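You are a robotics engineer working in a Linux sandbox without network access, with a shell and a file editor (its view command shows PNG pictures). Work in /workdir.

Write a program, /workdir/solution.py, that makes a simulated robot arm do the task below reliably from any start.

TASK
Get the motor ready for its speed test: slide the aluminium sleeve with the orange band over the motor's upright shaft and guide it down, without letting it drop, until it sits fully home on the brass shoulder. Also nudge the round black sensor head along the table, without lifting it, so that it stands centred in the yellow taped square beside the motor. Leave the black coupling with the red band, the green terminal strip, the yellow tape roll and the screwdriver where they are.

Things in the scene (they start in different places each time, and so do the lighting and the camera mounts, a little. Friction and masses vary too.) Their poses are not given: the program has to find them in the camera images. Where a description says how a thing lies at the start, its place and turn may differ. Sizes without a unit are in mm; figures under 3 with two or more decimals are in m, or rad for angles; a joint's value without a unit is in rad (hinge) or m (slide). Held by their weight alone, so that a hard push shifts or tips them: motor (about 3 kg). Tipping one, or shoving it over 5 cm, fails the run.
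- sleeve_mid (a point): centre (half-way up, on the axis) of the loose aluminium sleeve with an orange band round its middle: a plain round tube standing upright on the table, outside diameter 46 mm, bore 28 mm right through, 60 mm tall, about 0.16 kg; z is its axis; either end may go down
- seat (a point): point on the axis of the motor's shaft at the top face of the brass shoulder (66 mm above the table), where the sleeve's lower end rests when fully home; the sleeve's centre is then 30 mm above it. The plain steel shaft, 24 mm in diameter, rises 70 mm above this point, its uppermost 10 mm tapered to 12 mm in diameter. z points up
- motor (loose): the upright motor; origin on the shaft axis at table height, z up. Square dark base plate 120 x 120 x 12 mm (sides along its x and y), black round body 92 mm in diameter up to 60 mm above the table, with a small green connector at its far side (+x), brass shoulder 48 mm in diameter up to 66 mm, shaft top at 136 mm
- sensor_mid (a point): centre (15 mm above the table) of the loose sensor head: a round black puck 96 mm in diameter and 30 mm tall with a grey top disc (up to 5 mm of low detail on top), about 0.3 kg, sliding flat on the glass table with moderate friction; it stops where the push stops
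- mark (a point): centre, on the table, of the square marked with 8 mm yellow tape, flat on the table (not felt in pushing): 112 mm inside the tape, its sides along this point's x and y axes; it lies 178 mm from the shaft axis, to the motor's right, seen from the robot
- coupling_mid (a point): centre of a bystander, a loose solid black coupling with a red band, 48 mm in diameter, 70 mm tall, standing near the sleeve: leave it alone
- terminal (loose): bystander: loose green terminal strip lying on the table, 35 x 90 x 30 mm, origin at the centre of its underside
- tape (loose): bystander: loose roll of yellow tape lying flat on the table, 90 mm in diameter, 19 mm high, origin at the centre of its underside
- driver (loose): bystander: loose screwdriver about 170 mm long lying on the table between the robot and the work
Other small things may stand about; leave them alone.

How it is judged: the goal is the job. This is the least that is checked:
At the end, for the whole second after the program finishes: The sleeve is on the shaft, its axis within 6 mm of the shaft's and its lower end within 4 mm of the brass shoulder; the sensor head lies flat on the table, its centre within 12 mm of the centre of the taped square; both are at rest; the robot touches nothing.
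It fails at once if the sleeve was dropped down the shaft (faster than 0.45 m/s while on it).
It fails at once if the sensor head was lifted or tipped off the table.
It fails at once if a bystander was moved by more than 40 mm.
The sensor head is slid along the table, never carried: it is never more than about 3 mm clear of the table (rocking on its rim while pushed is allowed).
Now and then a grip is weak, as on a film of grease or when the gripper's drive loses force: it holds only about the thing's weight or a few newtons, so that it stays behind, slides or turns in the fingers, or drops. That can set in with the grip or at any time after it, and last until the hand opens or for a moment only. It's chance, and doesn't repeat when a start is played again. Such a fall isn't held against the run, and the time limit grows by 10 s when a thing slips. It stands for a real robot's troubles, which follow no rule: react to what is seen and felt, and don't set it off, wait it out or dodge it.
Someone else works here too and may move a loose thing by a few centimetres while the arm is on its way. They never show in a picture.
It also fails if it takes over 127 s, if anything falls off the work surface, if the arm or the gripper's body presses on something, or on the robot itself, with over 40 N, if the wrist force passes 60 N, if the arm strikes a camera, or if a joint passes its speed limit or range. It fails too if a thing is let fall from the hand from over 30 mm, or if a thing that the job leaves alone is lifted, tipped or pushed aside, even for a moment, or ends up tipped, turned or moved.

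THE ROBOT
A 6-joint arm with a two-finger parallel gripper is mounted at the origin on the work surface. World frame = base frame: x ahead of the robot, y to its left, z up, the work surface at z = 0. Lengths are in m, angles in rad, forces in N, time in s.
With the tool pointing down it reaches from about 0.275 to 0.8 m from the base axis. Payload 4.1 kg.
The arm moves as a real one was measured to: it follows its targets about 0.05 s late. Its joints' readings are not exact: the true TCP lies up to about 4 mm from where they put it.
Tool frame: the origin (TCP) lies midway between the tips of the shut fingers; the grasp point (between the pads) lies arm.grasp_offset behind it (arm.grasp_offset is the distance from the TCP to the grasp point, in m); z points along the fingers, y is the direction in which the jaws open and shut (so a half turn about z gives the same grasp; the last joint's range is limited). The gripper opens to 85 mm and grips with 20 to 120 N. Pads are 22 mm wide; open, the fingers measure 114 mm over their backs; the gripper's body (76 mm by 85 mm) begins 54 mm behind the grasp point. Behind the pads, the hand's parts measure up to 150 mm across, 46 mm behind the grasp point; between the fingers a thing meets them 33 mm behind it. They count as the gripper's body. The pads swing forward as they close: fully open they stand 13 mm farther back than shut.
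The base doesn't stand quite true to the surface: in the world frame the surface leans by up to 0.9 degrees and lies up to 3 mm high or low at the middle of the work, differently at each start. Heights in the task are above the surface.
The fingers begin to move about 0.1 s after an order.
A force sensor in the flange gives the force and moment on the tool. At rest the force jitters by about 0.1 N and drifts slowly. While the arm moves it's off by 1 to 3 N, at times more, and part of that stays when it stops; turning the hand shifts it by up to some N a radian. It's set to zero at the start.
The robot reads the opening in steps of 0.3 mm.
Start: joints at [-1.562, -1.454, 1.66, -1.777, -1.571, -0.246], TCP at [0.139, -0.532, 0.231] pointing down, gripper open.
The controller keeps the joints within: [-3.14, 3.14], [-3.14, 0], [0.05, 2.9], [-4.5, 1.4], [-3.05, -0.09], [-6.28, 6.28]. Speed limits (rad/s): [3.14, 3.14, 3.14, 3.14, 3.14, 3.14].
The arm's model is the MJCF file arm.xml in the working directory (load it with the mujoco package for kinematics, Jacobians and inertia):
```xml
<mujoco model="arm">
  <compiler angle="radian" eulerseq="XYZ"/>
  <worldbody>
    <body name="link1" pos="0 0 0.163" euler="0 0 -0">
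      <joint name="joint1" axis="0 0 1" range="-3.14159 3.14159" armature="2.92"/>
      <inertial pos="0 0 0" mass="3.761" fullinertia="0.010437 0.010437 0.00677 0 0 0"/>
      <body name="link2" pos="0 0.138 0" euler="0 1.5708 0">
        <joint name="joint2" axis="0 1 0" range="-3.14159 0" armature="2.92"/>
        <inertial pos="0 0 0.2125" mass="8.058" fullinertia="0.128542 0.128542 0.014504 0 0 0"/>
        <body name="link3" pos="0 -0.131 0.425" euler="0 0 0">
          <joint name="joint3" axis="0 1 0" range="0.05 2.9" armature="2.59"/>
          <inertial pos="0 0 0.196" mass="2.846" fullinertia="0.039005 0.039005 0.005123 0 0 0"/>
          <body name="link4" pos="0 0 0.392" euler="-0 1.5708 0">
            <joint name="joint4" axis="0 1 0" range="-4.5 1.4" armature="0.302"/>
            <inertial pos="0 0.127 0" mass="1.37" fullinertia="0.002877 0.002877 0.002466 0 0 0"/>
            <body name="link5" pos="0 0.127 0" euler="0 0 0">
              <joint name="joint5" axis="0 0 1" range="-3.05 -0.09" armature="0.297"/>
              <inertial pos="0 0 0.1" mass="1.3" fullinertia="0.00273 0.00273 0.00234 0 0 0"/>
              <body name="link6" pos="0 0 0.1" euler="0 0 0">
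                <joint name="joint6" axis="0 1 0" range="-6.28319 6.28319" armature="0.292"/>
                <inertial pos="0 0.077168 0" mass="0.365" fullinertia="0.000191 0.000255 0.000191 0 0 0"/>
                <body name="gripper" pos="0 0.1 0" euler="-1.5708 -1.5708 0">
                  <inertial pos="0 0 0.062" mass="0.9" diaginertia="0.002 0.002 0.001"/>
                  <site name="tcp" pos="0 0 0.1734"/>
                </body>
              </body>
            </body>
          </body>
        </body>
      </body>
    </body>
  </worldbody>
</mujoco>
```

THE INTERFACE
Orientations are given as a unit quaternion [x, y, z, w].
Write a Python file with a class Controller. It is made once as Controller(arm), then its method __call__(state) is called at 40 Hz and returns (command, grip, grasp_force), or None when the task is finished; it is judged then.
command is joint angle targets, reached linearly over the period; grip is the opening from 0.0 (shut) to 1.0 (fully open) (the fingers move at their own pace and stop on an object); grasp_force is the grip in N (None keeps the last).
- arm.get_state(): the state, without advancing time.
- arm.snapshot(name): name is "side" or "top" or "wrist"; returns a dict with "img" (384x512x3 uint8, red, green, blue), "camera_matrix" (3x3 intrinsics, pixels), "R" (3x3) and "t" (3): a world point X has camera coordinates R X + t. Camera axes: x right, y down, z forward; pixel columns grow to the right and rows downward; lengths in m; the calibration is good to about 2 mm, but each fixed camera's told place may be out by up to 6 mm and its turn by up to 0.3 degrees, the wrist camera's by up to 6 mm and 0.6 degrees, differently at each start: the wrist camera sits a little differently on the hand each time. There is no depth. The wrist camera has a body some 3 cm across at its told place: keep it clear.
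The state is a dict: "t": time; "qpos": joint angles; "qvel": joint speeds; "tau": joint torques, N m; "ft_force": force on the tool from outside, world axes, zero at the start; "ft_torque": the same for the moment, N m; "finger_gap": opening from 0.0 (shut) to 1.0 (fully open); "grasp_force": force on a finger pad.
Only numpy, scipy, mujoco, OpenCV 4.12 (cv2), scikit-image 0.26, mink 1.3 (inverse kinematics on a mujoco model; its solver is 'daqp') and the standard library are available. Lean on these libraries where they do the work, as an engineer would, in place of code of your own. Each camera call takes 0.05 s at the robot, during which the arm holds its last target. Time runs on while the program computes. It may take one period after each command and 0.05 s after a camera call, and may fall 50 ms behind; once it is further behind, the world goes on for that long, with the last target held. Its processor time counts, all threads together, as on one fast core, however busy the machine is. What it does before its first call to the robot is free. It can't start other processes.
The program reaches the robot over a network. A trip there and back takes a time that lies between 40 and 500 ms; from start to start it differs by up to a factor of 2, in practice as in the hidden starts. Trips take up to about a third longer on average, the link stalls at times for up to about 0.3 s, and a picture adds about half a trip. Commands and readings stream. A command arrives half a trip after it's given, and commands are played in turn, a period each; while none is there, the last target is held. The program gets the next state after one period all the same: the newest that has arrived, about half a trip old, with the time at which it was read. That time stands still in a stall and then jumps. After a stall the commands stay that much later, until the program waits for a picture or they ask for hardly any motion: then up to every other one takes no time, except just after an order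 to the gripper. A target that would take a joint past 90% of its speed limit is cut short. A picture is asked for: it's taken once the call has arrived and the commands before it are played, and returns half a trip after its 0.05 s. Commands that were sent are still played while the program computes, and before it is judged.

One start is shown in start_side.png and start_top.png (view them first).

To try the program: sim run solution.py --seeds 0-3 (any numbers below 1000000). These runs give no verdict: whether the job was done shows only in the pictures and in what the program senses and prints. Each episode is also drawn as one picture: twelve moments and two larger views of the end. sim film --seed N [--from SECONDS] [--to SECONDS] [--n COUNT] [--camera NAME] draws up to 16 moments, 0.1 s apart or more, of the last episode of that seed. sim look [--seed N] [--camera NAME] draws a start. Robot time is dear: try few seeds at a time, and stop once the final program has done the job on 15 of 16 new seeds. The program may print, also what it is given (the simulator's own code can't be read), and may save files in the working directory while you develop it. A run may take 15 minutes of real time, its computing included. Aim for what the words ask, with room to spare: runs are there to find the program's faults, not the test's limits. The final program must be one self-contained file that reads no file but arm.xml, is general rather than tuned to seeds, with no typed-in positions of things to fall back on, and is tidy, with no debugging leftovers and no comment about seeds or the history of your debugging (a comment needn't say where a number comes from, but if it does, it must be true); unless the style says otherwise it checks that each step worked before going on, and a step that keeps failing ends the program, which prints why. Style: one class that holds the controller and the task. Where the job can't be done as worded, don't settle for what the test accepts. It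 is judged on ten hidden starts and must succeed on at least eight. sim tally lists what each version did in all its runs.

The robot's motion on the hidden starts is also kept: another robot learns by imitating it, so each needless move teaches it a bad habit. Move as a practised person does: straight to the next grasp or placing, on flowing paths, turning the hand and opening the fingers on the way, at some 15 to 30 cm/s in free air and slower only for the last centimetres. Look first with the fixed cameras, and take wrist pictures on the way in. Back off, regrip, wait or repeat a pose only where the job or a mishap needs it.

View /workdir/start_side.png

View /workdir/start_top.png

```bash
cd /workdir; ls -la; cat arm.xml; sim --help; sim run --help; sim look --help; sim film --help; nproc; python -V
```

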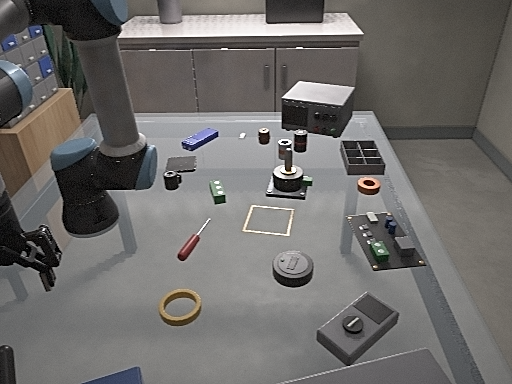

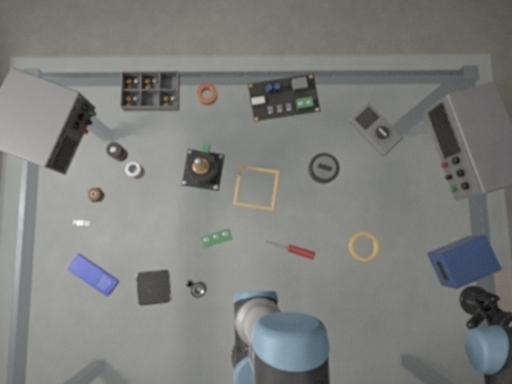

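```text
total 532
drwxr-xr-x  3 agent agent   4096 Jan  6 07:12 .
drwxr-xr-x 23 root  root    4096 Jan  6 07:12 ..
-rw-r--r--  1 agent agent   1908 Jan  1  1970 arm.xml
drwxr-xr-x  2 agent agent   4096 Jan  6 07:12 pics
-rw-r--r--  1 agent agent 296494 Jan  1  1970 start_side.png
-rw-r--r--  1 agent agent 226966 Jan  1  1970 start_top.png
<mujoco model="arm">
  <compiler angle="radian" eulerseq="XYZ"/>
  <worldbody>
    <body name="link1" pos="0 0 0.163" euler="0 0 -0">
      <joint name="joint1" axis="0 0 1" range="-3.14159 3.14159" armature="2.92"/>
      <inertial pos="0 0 0" mass="3.761" fullinertia="0.010437 0.010437 0.00677 0 0 0"/>
      <body name="link2" pos="0 0.138 0" euler="0 1.5708 0">
        <joint name="joint2" axis="0 1 0" range="-3.14159 0" armature="2.92"/>
        <inertial pos="0 0 0.2125" mass="8.058" fullinertia="0.128542 0.128542 0.014504 0 0 0"/>
        <body name="link3" pos="0 -0.131 0.425" euler="0 0 0">
          <joint name="joint3" axis="0 1 0" range="0.05 2.9" armature="2.59"/>
          <inertial pos="0 0 0.196" mass="2.846" fullinertia="0.039005 0.039005 0.005123 0 0 0"/>
          <body name="link4" pos="0 0 0.392" euler="-0 1.5708 0">
            <joint name="joint4" axis="0 1 0" range="-4.5 1.4" armature="0.302"/>
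            <inertial pos="0 0.127 0" mass="1.37" fullinertia="0.002877 0.002877 0.002466 0 0 0"/>
            <body name="link5" pos="0 0.127 0" euler="0 0 0">
              <joint name="joint5" axis="0 0 1" range="-3.05 -0.09" armature="0.297"/>
              <inertial pos="0 0 0.1" mass="1.3" fullinertia="0.00273 0.00273 0.00234 0 0 0"/>
              <body name="link6" pos="0 0 0.1" euler="0 0 0">
                <joint name="joint6" axis="0 1 0" range="-6.28319 6.28319" armature="0.292"/>
                <inertial pos="0 0.077168 0" mass="0.365" fullinertia="0.000191 0.000255 0.000191 0 0 0"/>
                <body name="gripper" pos="0 0.1 0" euler="-1.5708 -1.5708 0">
                  <inertial pos="0 0 0.062" mass="0.9" diaginertia="0.002 0.002 0.001"/>
                  <site name="tcp" pos="0 0 0.1734"/>
                </body>
              </body>
            </body>
          </body>
        </body>
      </body>
    </body>
  </worldbody>
</mujoco>usage: sim [-h] {run,look,film,tally} ...

positional arguments:
  {run,look,film,tally}

options:
  -h, --help            show this help message and exit
usage: sim run [-h] [--seeds SEEDS] [--film] program

positional arguments:
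  program

options:
  -h, --help     show this help message and exit
  --seeds SEEDS
  --film
usage: sim look [-h] [--seed SEED] [--camera CAMERA]

options:
  -h, --help       show this help message and exit
  --seed SEED
  --camera CAMERA
usage: sim film [-h] [--seed SEED] [--from START] [--to STOP] [--n N]
                [--camera CAMERA]

options:
  -h, --help       show this help message and exit
  --seed SEED
  --from START
  --to STOP
  --n N
  --camera CAMERA
4
Python 3.13.15
```

```bash
cd /workdir; mkdir -p dev data; cat > dev/grab.py <<'E'
import numpy as np, pickle, time, os
class Controller:
    def __init__(s, arm):
        s.arm=arm; print([a for a in dir(arm) if not a.startswith('_')], arm.grasp_offset)
    def __call__(s, st):
        print(st)
        d={}
        for n in ('top','side','wrist'):
            d[n]=s.arm.snapshot(n); print(n, s.arm.get_state()['t'], {k:v for k,v in d[n].items() if k!='img'}, -d[n]['R'].T@d[n]['t'])
        d['st']=st
        pickle.dump(d,open('data/g%d.pkl'%(time.time_ns()//1000000),'wb'))
        return None
E
time sim run dev/grab.py --seeds 0-1; ls data pics; sim look --seed 2; sim look --seed 2 --camera wrist
```

```text
seed 0: ran (2.73 s)
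  peaks (forces smoothed over 0.04 s; joint_speed as a share of its limit): {'wrist_N': 0.02, 'joint_speed': 0.0}
  printed:
    ['MotionError', 'get_state', 'grasp_offset', 'snapshot'] 0.0187
    {'t': 0.0, 'qpos': array([-1.5621  , -1.4535  ,  1.660008, -1.777296, -1.5708  , -0.246108]), 'qvel': array([ 0.00188871, -0.00136803, -0.00410517, -0.00110614, -0.00376983,
            0.00061702]), 'tau': array([-8.32372056e-02, -2.75444890e+01, -2.27010481e+01, -2.57041537e+00,
           -3.82914970e-03,  1.89421389e-02]), 'ft_force': array([0., 0., 0.]), 'ft_torque': array([-5.19305724e-05, -7.30679744e-04,  4.41995776e-04]), 'grasp_force': 0.0, 'finger_gap': 1.001463700234192}
    top 0.35 {'camera_matrix': array([[388.44378709,   0.        , 251.3455944 ],
           [  0.        , 388.44378709, 190.85004705],
           [  0.        ,   0.        ,   1.        ]]), 'R': array([[-0.00732175, -0.99995239, -0.00645068],
           [-0.98930419,  0.00818329, -0.14563742],
           [ 0.14568327,  0.00531536, -0.989317  ]]), 't': array([0.00546139, 0.49042438, 1.14135868])} [ 0.31894201 -0.00461889  1.20062492]
    side 0.8 {'camera_matrix': array([[419.33891968,   0.        , 257.99838717],
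           [  0.        , 419.33891968, 196.51673576],
           [  0.        ,   0.        ,   1.        ]]), 'R': array([[ 0.99984044,  0.01619963,  0.00752736],
           [ 0.01508005, -0.53959013, -0.84179278],
           [-0.00957504,  0.84177198, -0.53974833]]), 't': array([-0.4873787 ,  0.05465   ,  1.17872662])} [ 0.49776317 -0.95483508  0.68588837]
    wrist 1.2833 {'camera_matrix': array([[300.08464264,   0.        , 246.91323176],
           [  0.        , 300.08464264, 191.84689088],
           [  0.        ,   0.        ,   1.        ]]), 'R': array([[-9.67708306e-01, -2.52072555e-01,  2.49473092e-04],
           [-2.43509763e-01,  9.35090537e-01,  2.57504722e-01],
           [-6.51431532e-02,  2.49128709e-01, -9.66277008e-01]]), 't': array([-0.00895124,  0.49756559,  0.52076806])} [ 0.14642437 -0.59726351  0.37508295]
seed 1: ran (2.97 s)
  peaks (forces smoothed over 0.04 s; joint_speed as a share of its limit): {'wrist_N': 0.02, 'joint_speed': 0.0}
  printed:
    ['MotionError', 'get_state', 'grasp_offset', 'snapshot'] 0.0187
    {'t': 0.0, 'qpos': array([-1.5621  , -1.4535  ,  1.659996, -1.777296, -1.5708  , -0.246096]), 'qvel': array([-0.00082964,  0.00056478, -0.00351137, -0.00013953,  0.00378668,
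            0.00341352]), 'tau': array([  0.41751027, -27.95712954, -22.62273216,  -2.54817891,
             0.06869059,   0.04419383]), 'ft_force': array([0., 0., 0.]), 'ft_torque': array([0.00846899, 0.00564567, 0.00319121]), 'grasp_force': 0.0, 'finger_gap': 1.001463700234192}
    top 0.3833 {'camera_matrix': array([[388.44378709,   0.        , 251.3455944 ],
           [  0.        , 388.44378709, 190.85004705],
           [  0.        ,   0.        ,   1.        ]]), 'R': array([[-1.99967571e-02, -9.99796243e-01, -2.75715343e-03],
           [-9.89604369e-01,  2.01855902e-02, -1.42392886e-01],
           [ 1.42419527e-01, -1.18904873e-04, -9.89806377e-01]]), 't': array([0.0266691 , 0.4865227 , 1.16355608])} [0.31628518 0.01698127 1.22104613]
    side 0.9417 {'camera_matrix': array([[419.33891968,   0.        , 257.99838717],
           [  0.        , 419.33891968, 196.51673576],
           [  0.        ,   0.        ,   1.        ]]), 'R': array([[ 0.99934197, -0.00327423, -0.03612342],
           [-0.0317841 , -0.55887964, -0.82863944],
           [-0.01747548,  0.82924232, -0.55861595]]), 't': array([-0.48314415,  0.07905249,  1.17789974])} [ 0.50592321 -0.93416541  0.70604678]
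    wrist 1.4667 {'camera_matrix': array([[300.08464264,   0.        , 246.91323176],
           [  0.        , 300.08464264, 191.84689088],
           [  0.        ,   0.        ,   1.        ]]), 'R': array([[-9.67708349e-01, -2.52072389e-01,  2.49391265e-04],
           [-2.43509628e-01,  9.35090590e-01,  2.57504658e-01],
           [-6.51430180e-02,  2.49128679e-01, -9.66277025e-01]]), 't': array([-0.00895819,  0.49756361,  0.52077294])} [ 0.14641734 -0.59726464  0.37508822]
2 run
data:
g1799219591738.pkl
g1799219592134.pkl

pics:
picture: /workdir/pics/look_1.png
picture: /workdir/pics/look_2.png

real	0m4.810s
user	0m0.029s
sys	0m0.000s
```

```bash
cd /workdir; ls pics; cat > dev/show.py <<'E'
import pickle,glob,cv2,numpy as np
for i,f in enumerate(sorted(glob.glob('data/g*.pkl'))):
    d=pickle.load(open(f,'rb'))
    for n in ('top','side','wrist'):
        cv2.imwrite(f'pics/g{i}_{n}.png',cv2.resize(d[n]['img'][...,::-1],None,fx=3,fy=3,interpolation=cv2.INTER_CUBIC))
E
python dev/show.py; for s in 3 4 5 6 7 8; do sim look --seed $s --camera top; done; python -c "
import cv2
for i in (1,2,3):print(cv2.imread(f'pics/look_{i}.png').shape)"
```

View /workdir/pics/g0_top.png

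View /workdir/pics/g0_side.png

View /workdir/pics/look_2.png

```text
look_1.png
look_2.png
picture: /workdir/pics/look_3.png
picture: /workdir/pics/look_4.png
picture: /workdir/pics/look_5.png
picture: /workdir/pics/look_6.png
picture: /workdir/pics/look_7.png
picture: /workdir/pics/look_8.png
(384, 512, 3)
(384, 512, 3)
(384, 512, 3)
```

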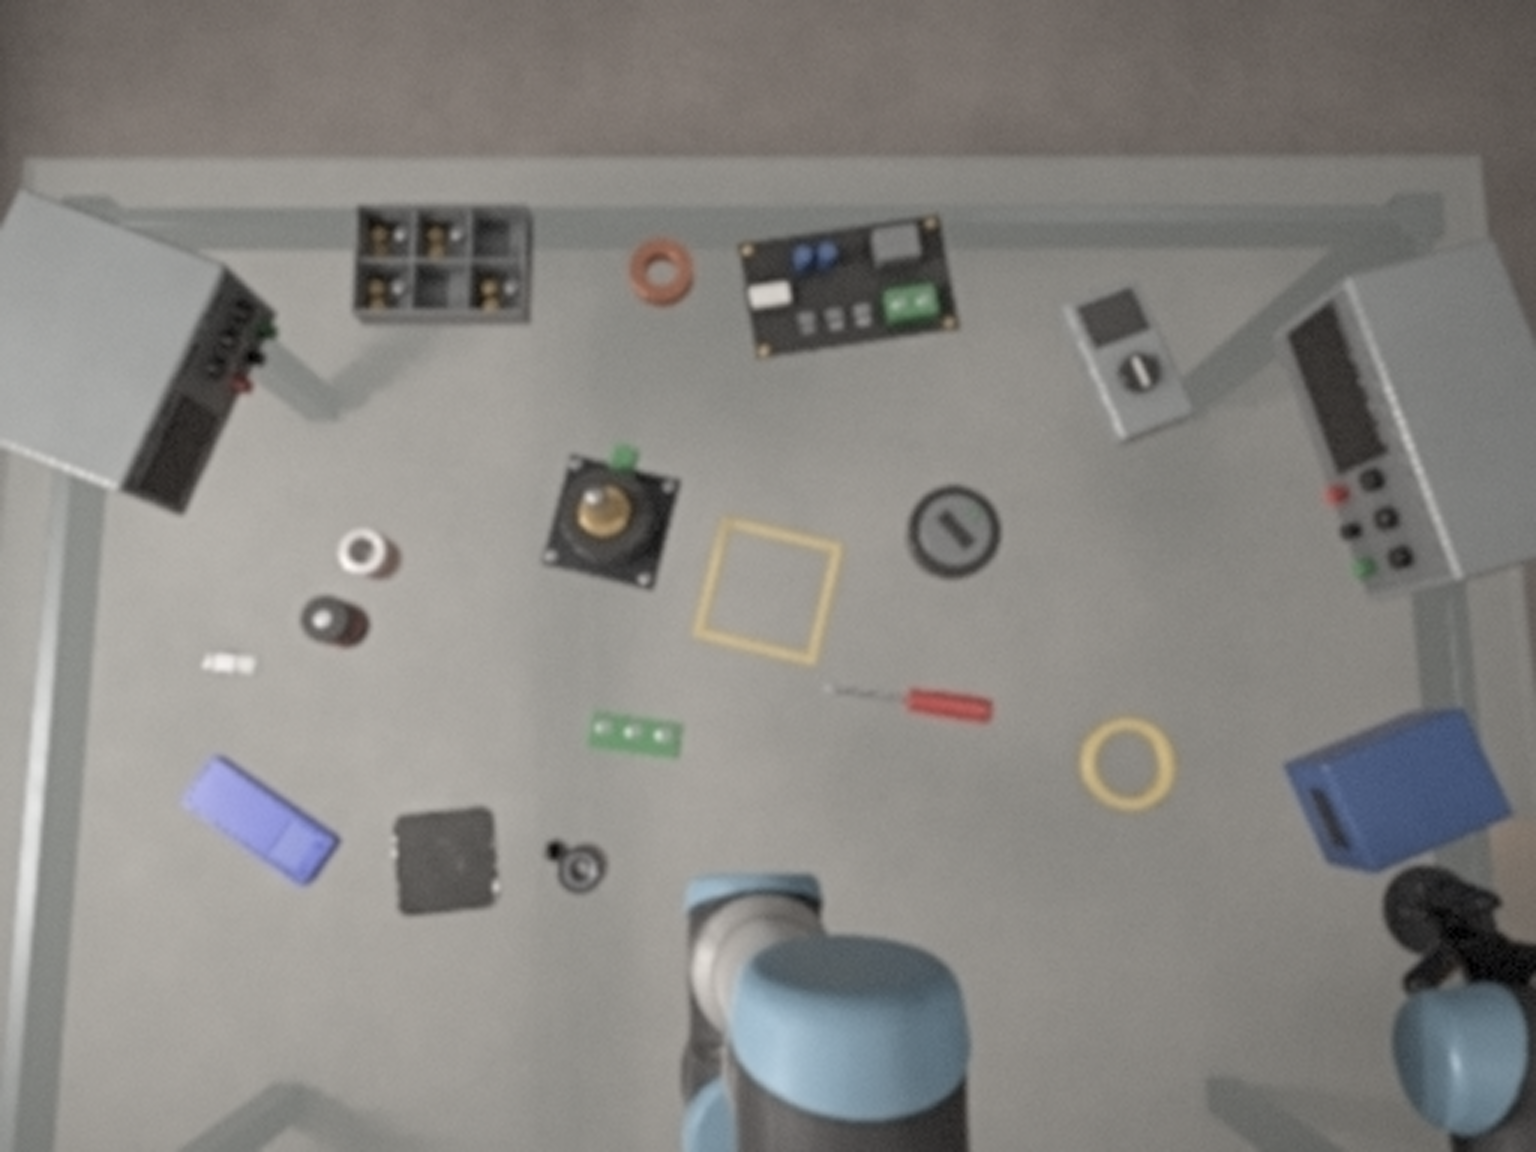

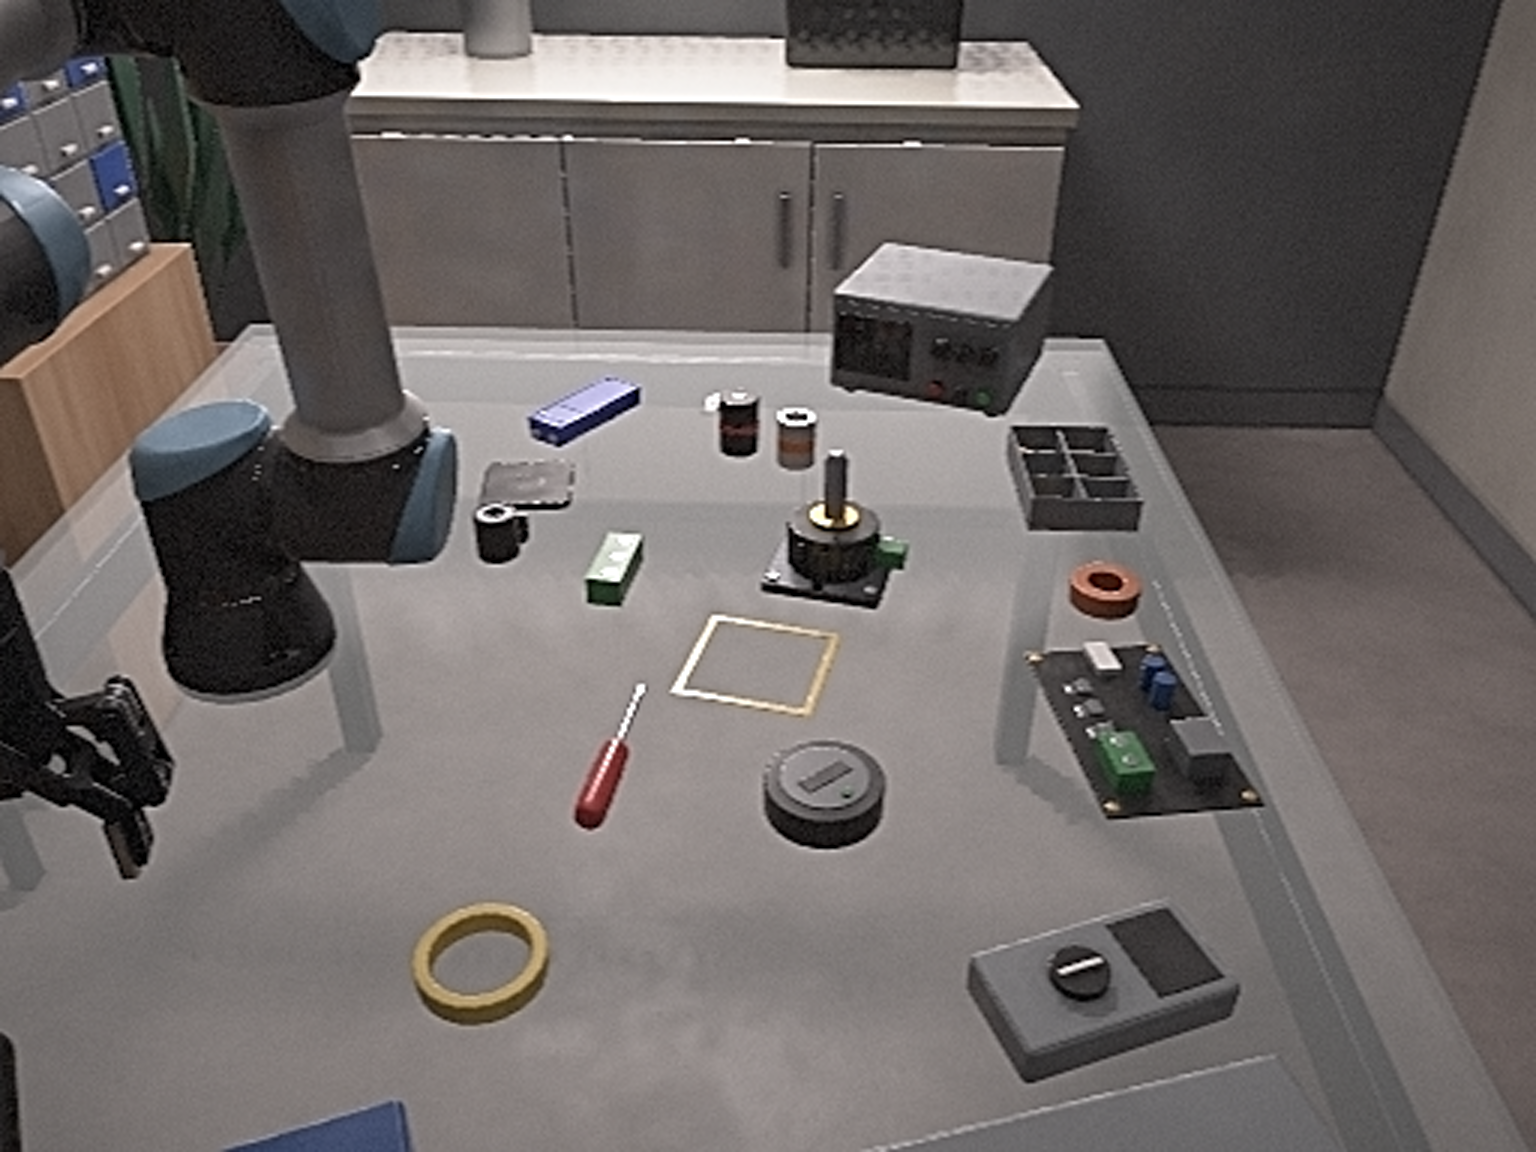

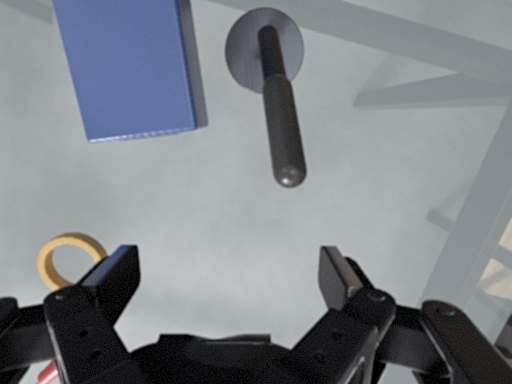

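```bash
cd /workdir; python -c "
import cv2,numpy as np
I=[cv2.imread(f'pics/look_{i}.png') for i in range(3,9)]
cv2.imwrite('pics/m.png',np.vstack([np.hstack(I[:3]),np.hstack(I[3:])]))"
sim run dev/grab.py --seeds 2-13 | grep -E "^seed|wrist [0-9]" | cut -c1-30
```

View /workdir/pics/m.png

```text
seed 2: ran (3.5 s)
    wrist 1.975 {'camera_matri
seed 3: ran (3.0 s)
    wrist 1.5333 {'camera_matr
seed 4: ran (2.58 s)
    wrist 1.1417 {'camera_matr
seed 5: ran (3.43 s)
    wrist 1.9083 {'camera_matr
seed 6: ran (3.69 s)
    wrist 2.1583 {'camera_matr
seed 7: ran (2.66 s)
    wrist 1.2167 {'camera_matr
seed 8: ran (2.9 s)
    wrist 1.4333 {'camera_matr
seed 9: ran (3.43 s)
    wrist 1.9 {'camera_matrix'
seed 10: ran (3.53 s)
    wrist 2.0167 {'camera_matr
seed 11: ran (3.43 s)
    wrist 1.925 {'camera_matri
seed 12: ran (3.33 s)
    wrist 1.825 {'camera_matri
seed 13: ran (2.58 s)
    wrist 1.15 {'camera_matrix
```

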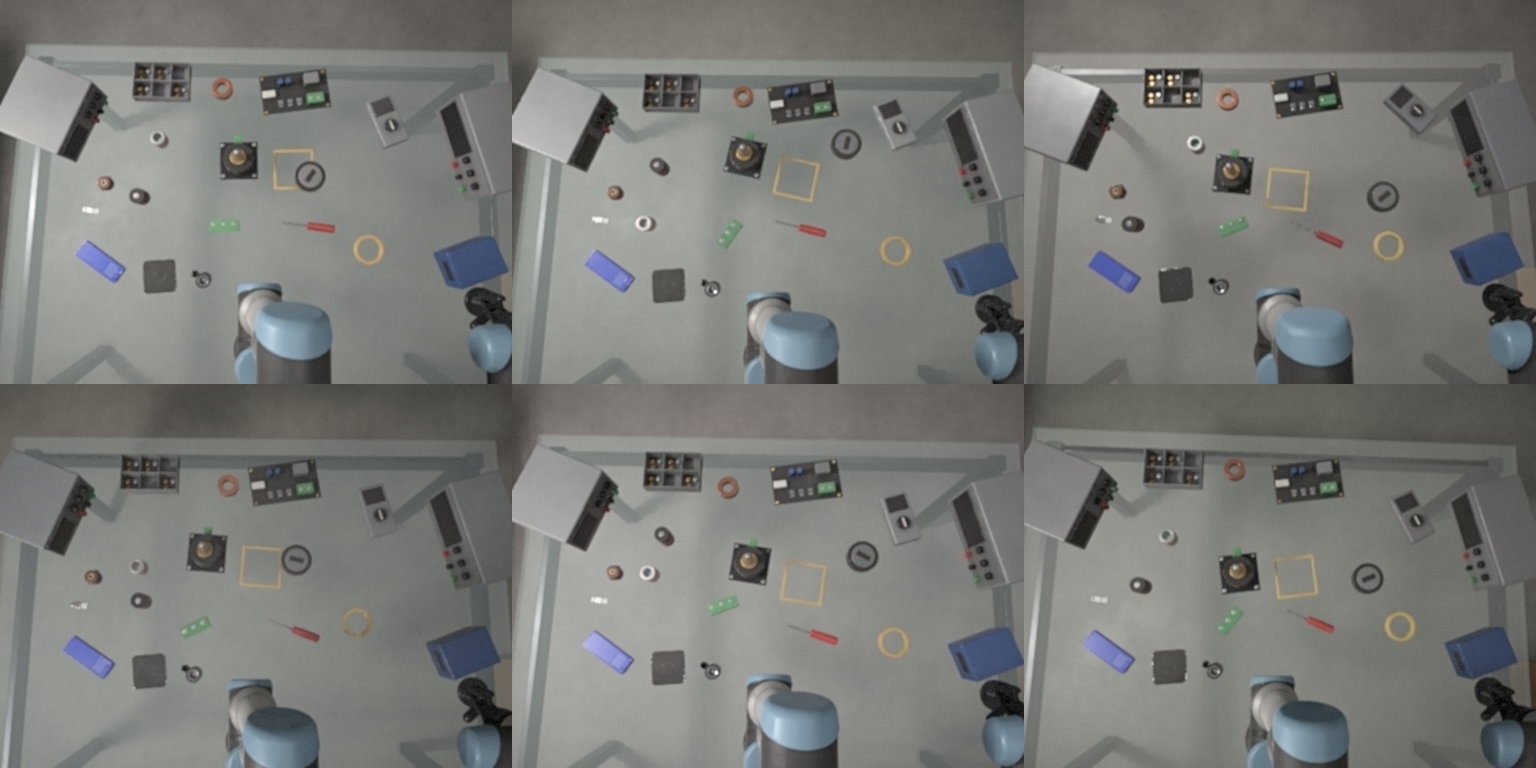

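```bash
cd /workdir; cat > dev/show.py <<'E'
import pickle,glob,cv2,numpy as np
T=[];S=[]
for i,f in enumerate(sorted(glob.glob('data/g*.pkl'))):
    d=pickle.load(open(f,'rb'))
    T.append(cv2.resize(d['top']['img'][110:260,70:410,::-1],None,fx=1.7,fy=1.7,interpolation=cv2.INTER_CUBIC))
    S.append(cv2.resize(d['side']['img'][110:300,200:350,::-1],None,fx=2.4,fy=2.4,interpolation=cv2.INTER_CUBIC))
T.append(T[0]*0);S.append(S[0]*0)
cv2.imwrite('pics/mt.png',np.vstack([np.hstack(T[i:i+3]) for i in range(0,15,3)]))
cv2.imwrite('pics/ms.png',np.vstack([np.hstack(S[i:i+5]) for i in range(0,15,5)]))
E
python dev/show.py
```

View /workdir/pics/mt.png

View /workdir/pics/ms.png

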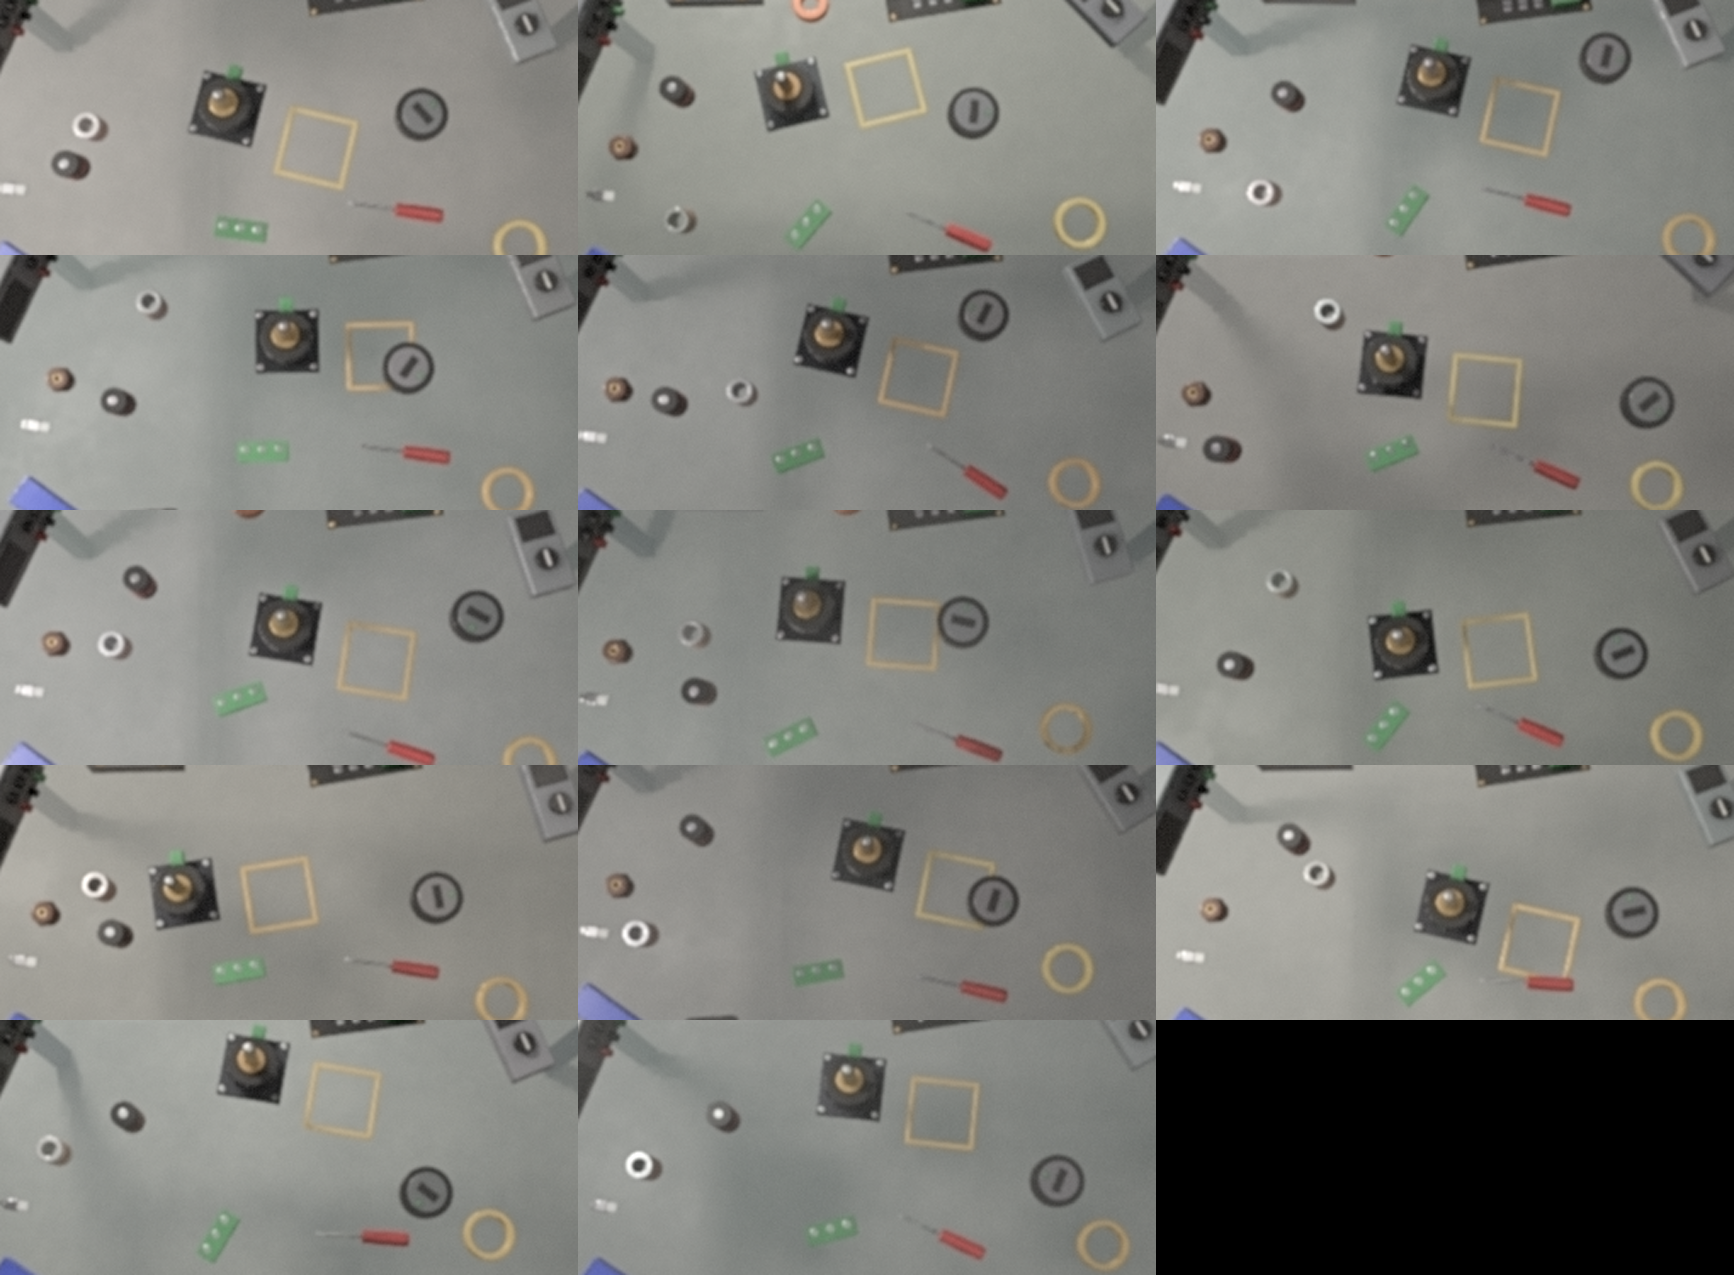

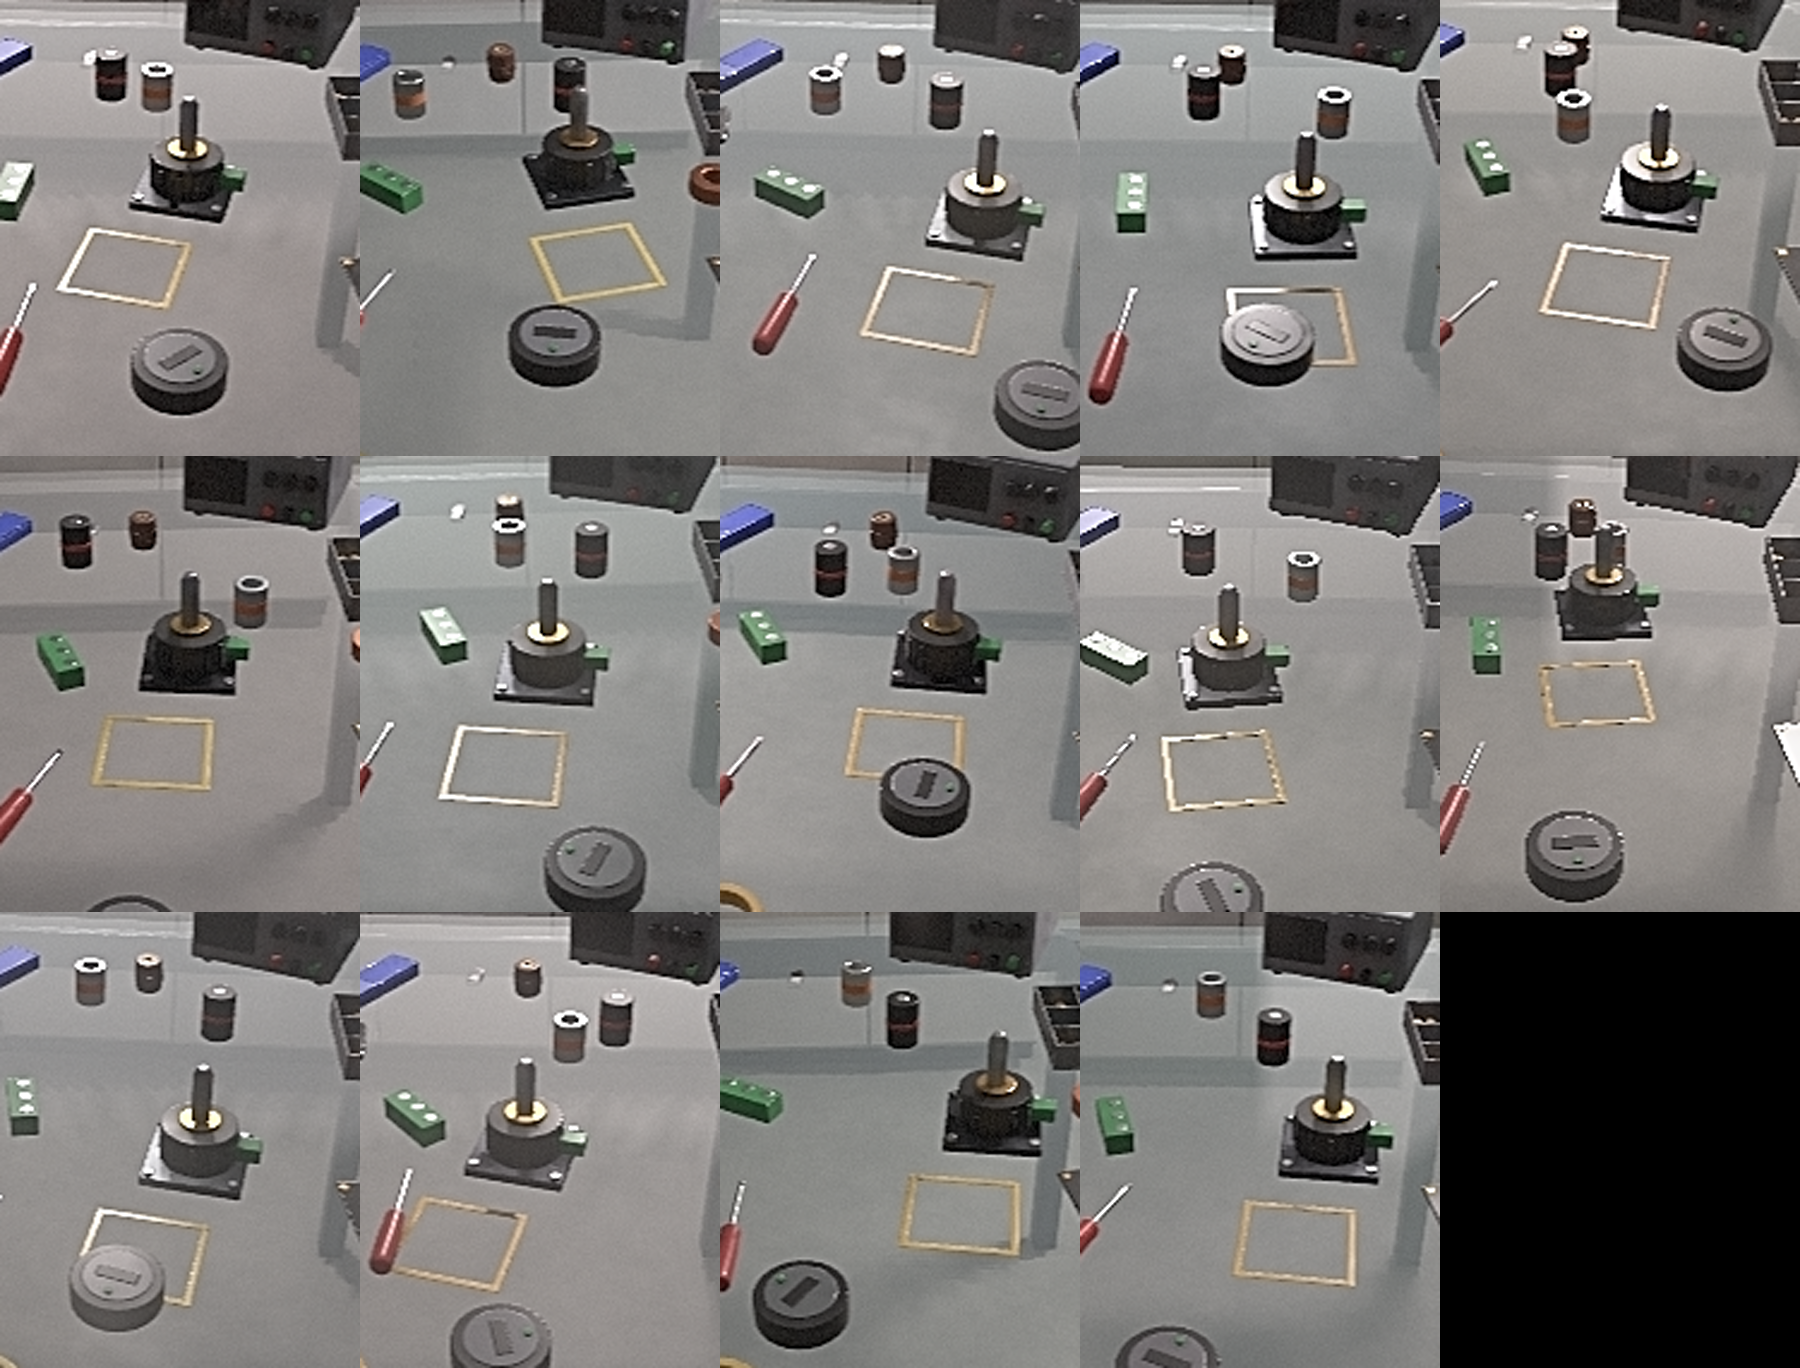

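```bash
cd /workdir; cat > dev/w0.py <<'E'
import pickle,glob,cv2,numpy as np,mujoco
np.set_printoptions(precision=4,suppress=True)
m=mujoco.MjModel.from_xml_path('arm.xml');D=mujoco.MjData(m)
W=[];P=[]
for i,f in enumerate(sorted(glob.glob('data/g*.pkl'))):
    d=pickle.load(open(f,'rb'));w=d['wrist']
    if i<2:
        D.qpos[:]=d['st']['qpos'];mujoco.mj_kinematics(m,D);R=D.site_xmat[0].reshape(3,3);p=D.site_xpos[0]
        print(R,p,'\ncam in tool',R.T@(-w['R'].T@w['t']-p),'\n',w['R']@R)
    im=w['img'][...,::-1]
    im=(255*(im/255.)**.6).astype(np.uint8)
    W.append(cv2.resize(np.hstack([im[225:325,70:165],im[225:325,300:395]]),None,fx=3,fy=3,interpolation=cv2.INTER_CUBIC))
W.append(W[0]*0)
cv2.imwrite('pics/mw.png',np.vstack([np.hstack(W[i:i+3]) for i in range(0,15,3)]))
E
python dev/w0.py
```

View /workdir/pics/mw.png

```text
[[ 0.2521 -0.9677 -0.    ]
 [-0.9677 -0.2521  0.    ]
 [-0.      0.     -1.    ]] [ 0.1386 -0.5322  0.2313] 
cam in tool [ 0.0649  0.0089 -0.1438] 
 [[ 0.      1.     -0.0002]
 [-0.9663 -0.0001 -0.2575]
 [-0.2575  0.0002  0.9663]]
[[ 0.252  -0.9677 -0.    ]
 [-0.9677 -0.252   0.    ]
 [-0.      0.     -1.    ]] [ 0.1386 -0.5322  0.2313] 
cam in tool [ 0.0649  0.0089 -0.1438] 
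 [[ 0.      1.     -0.0002]
 [-0.9663 -0.     -0.2575]
 [-0.2575  0.0002  0.9663]]
```

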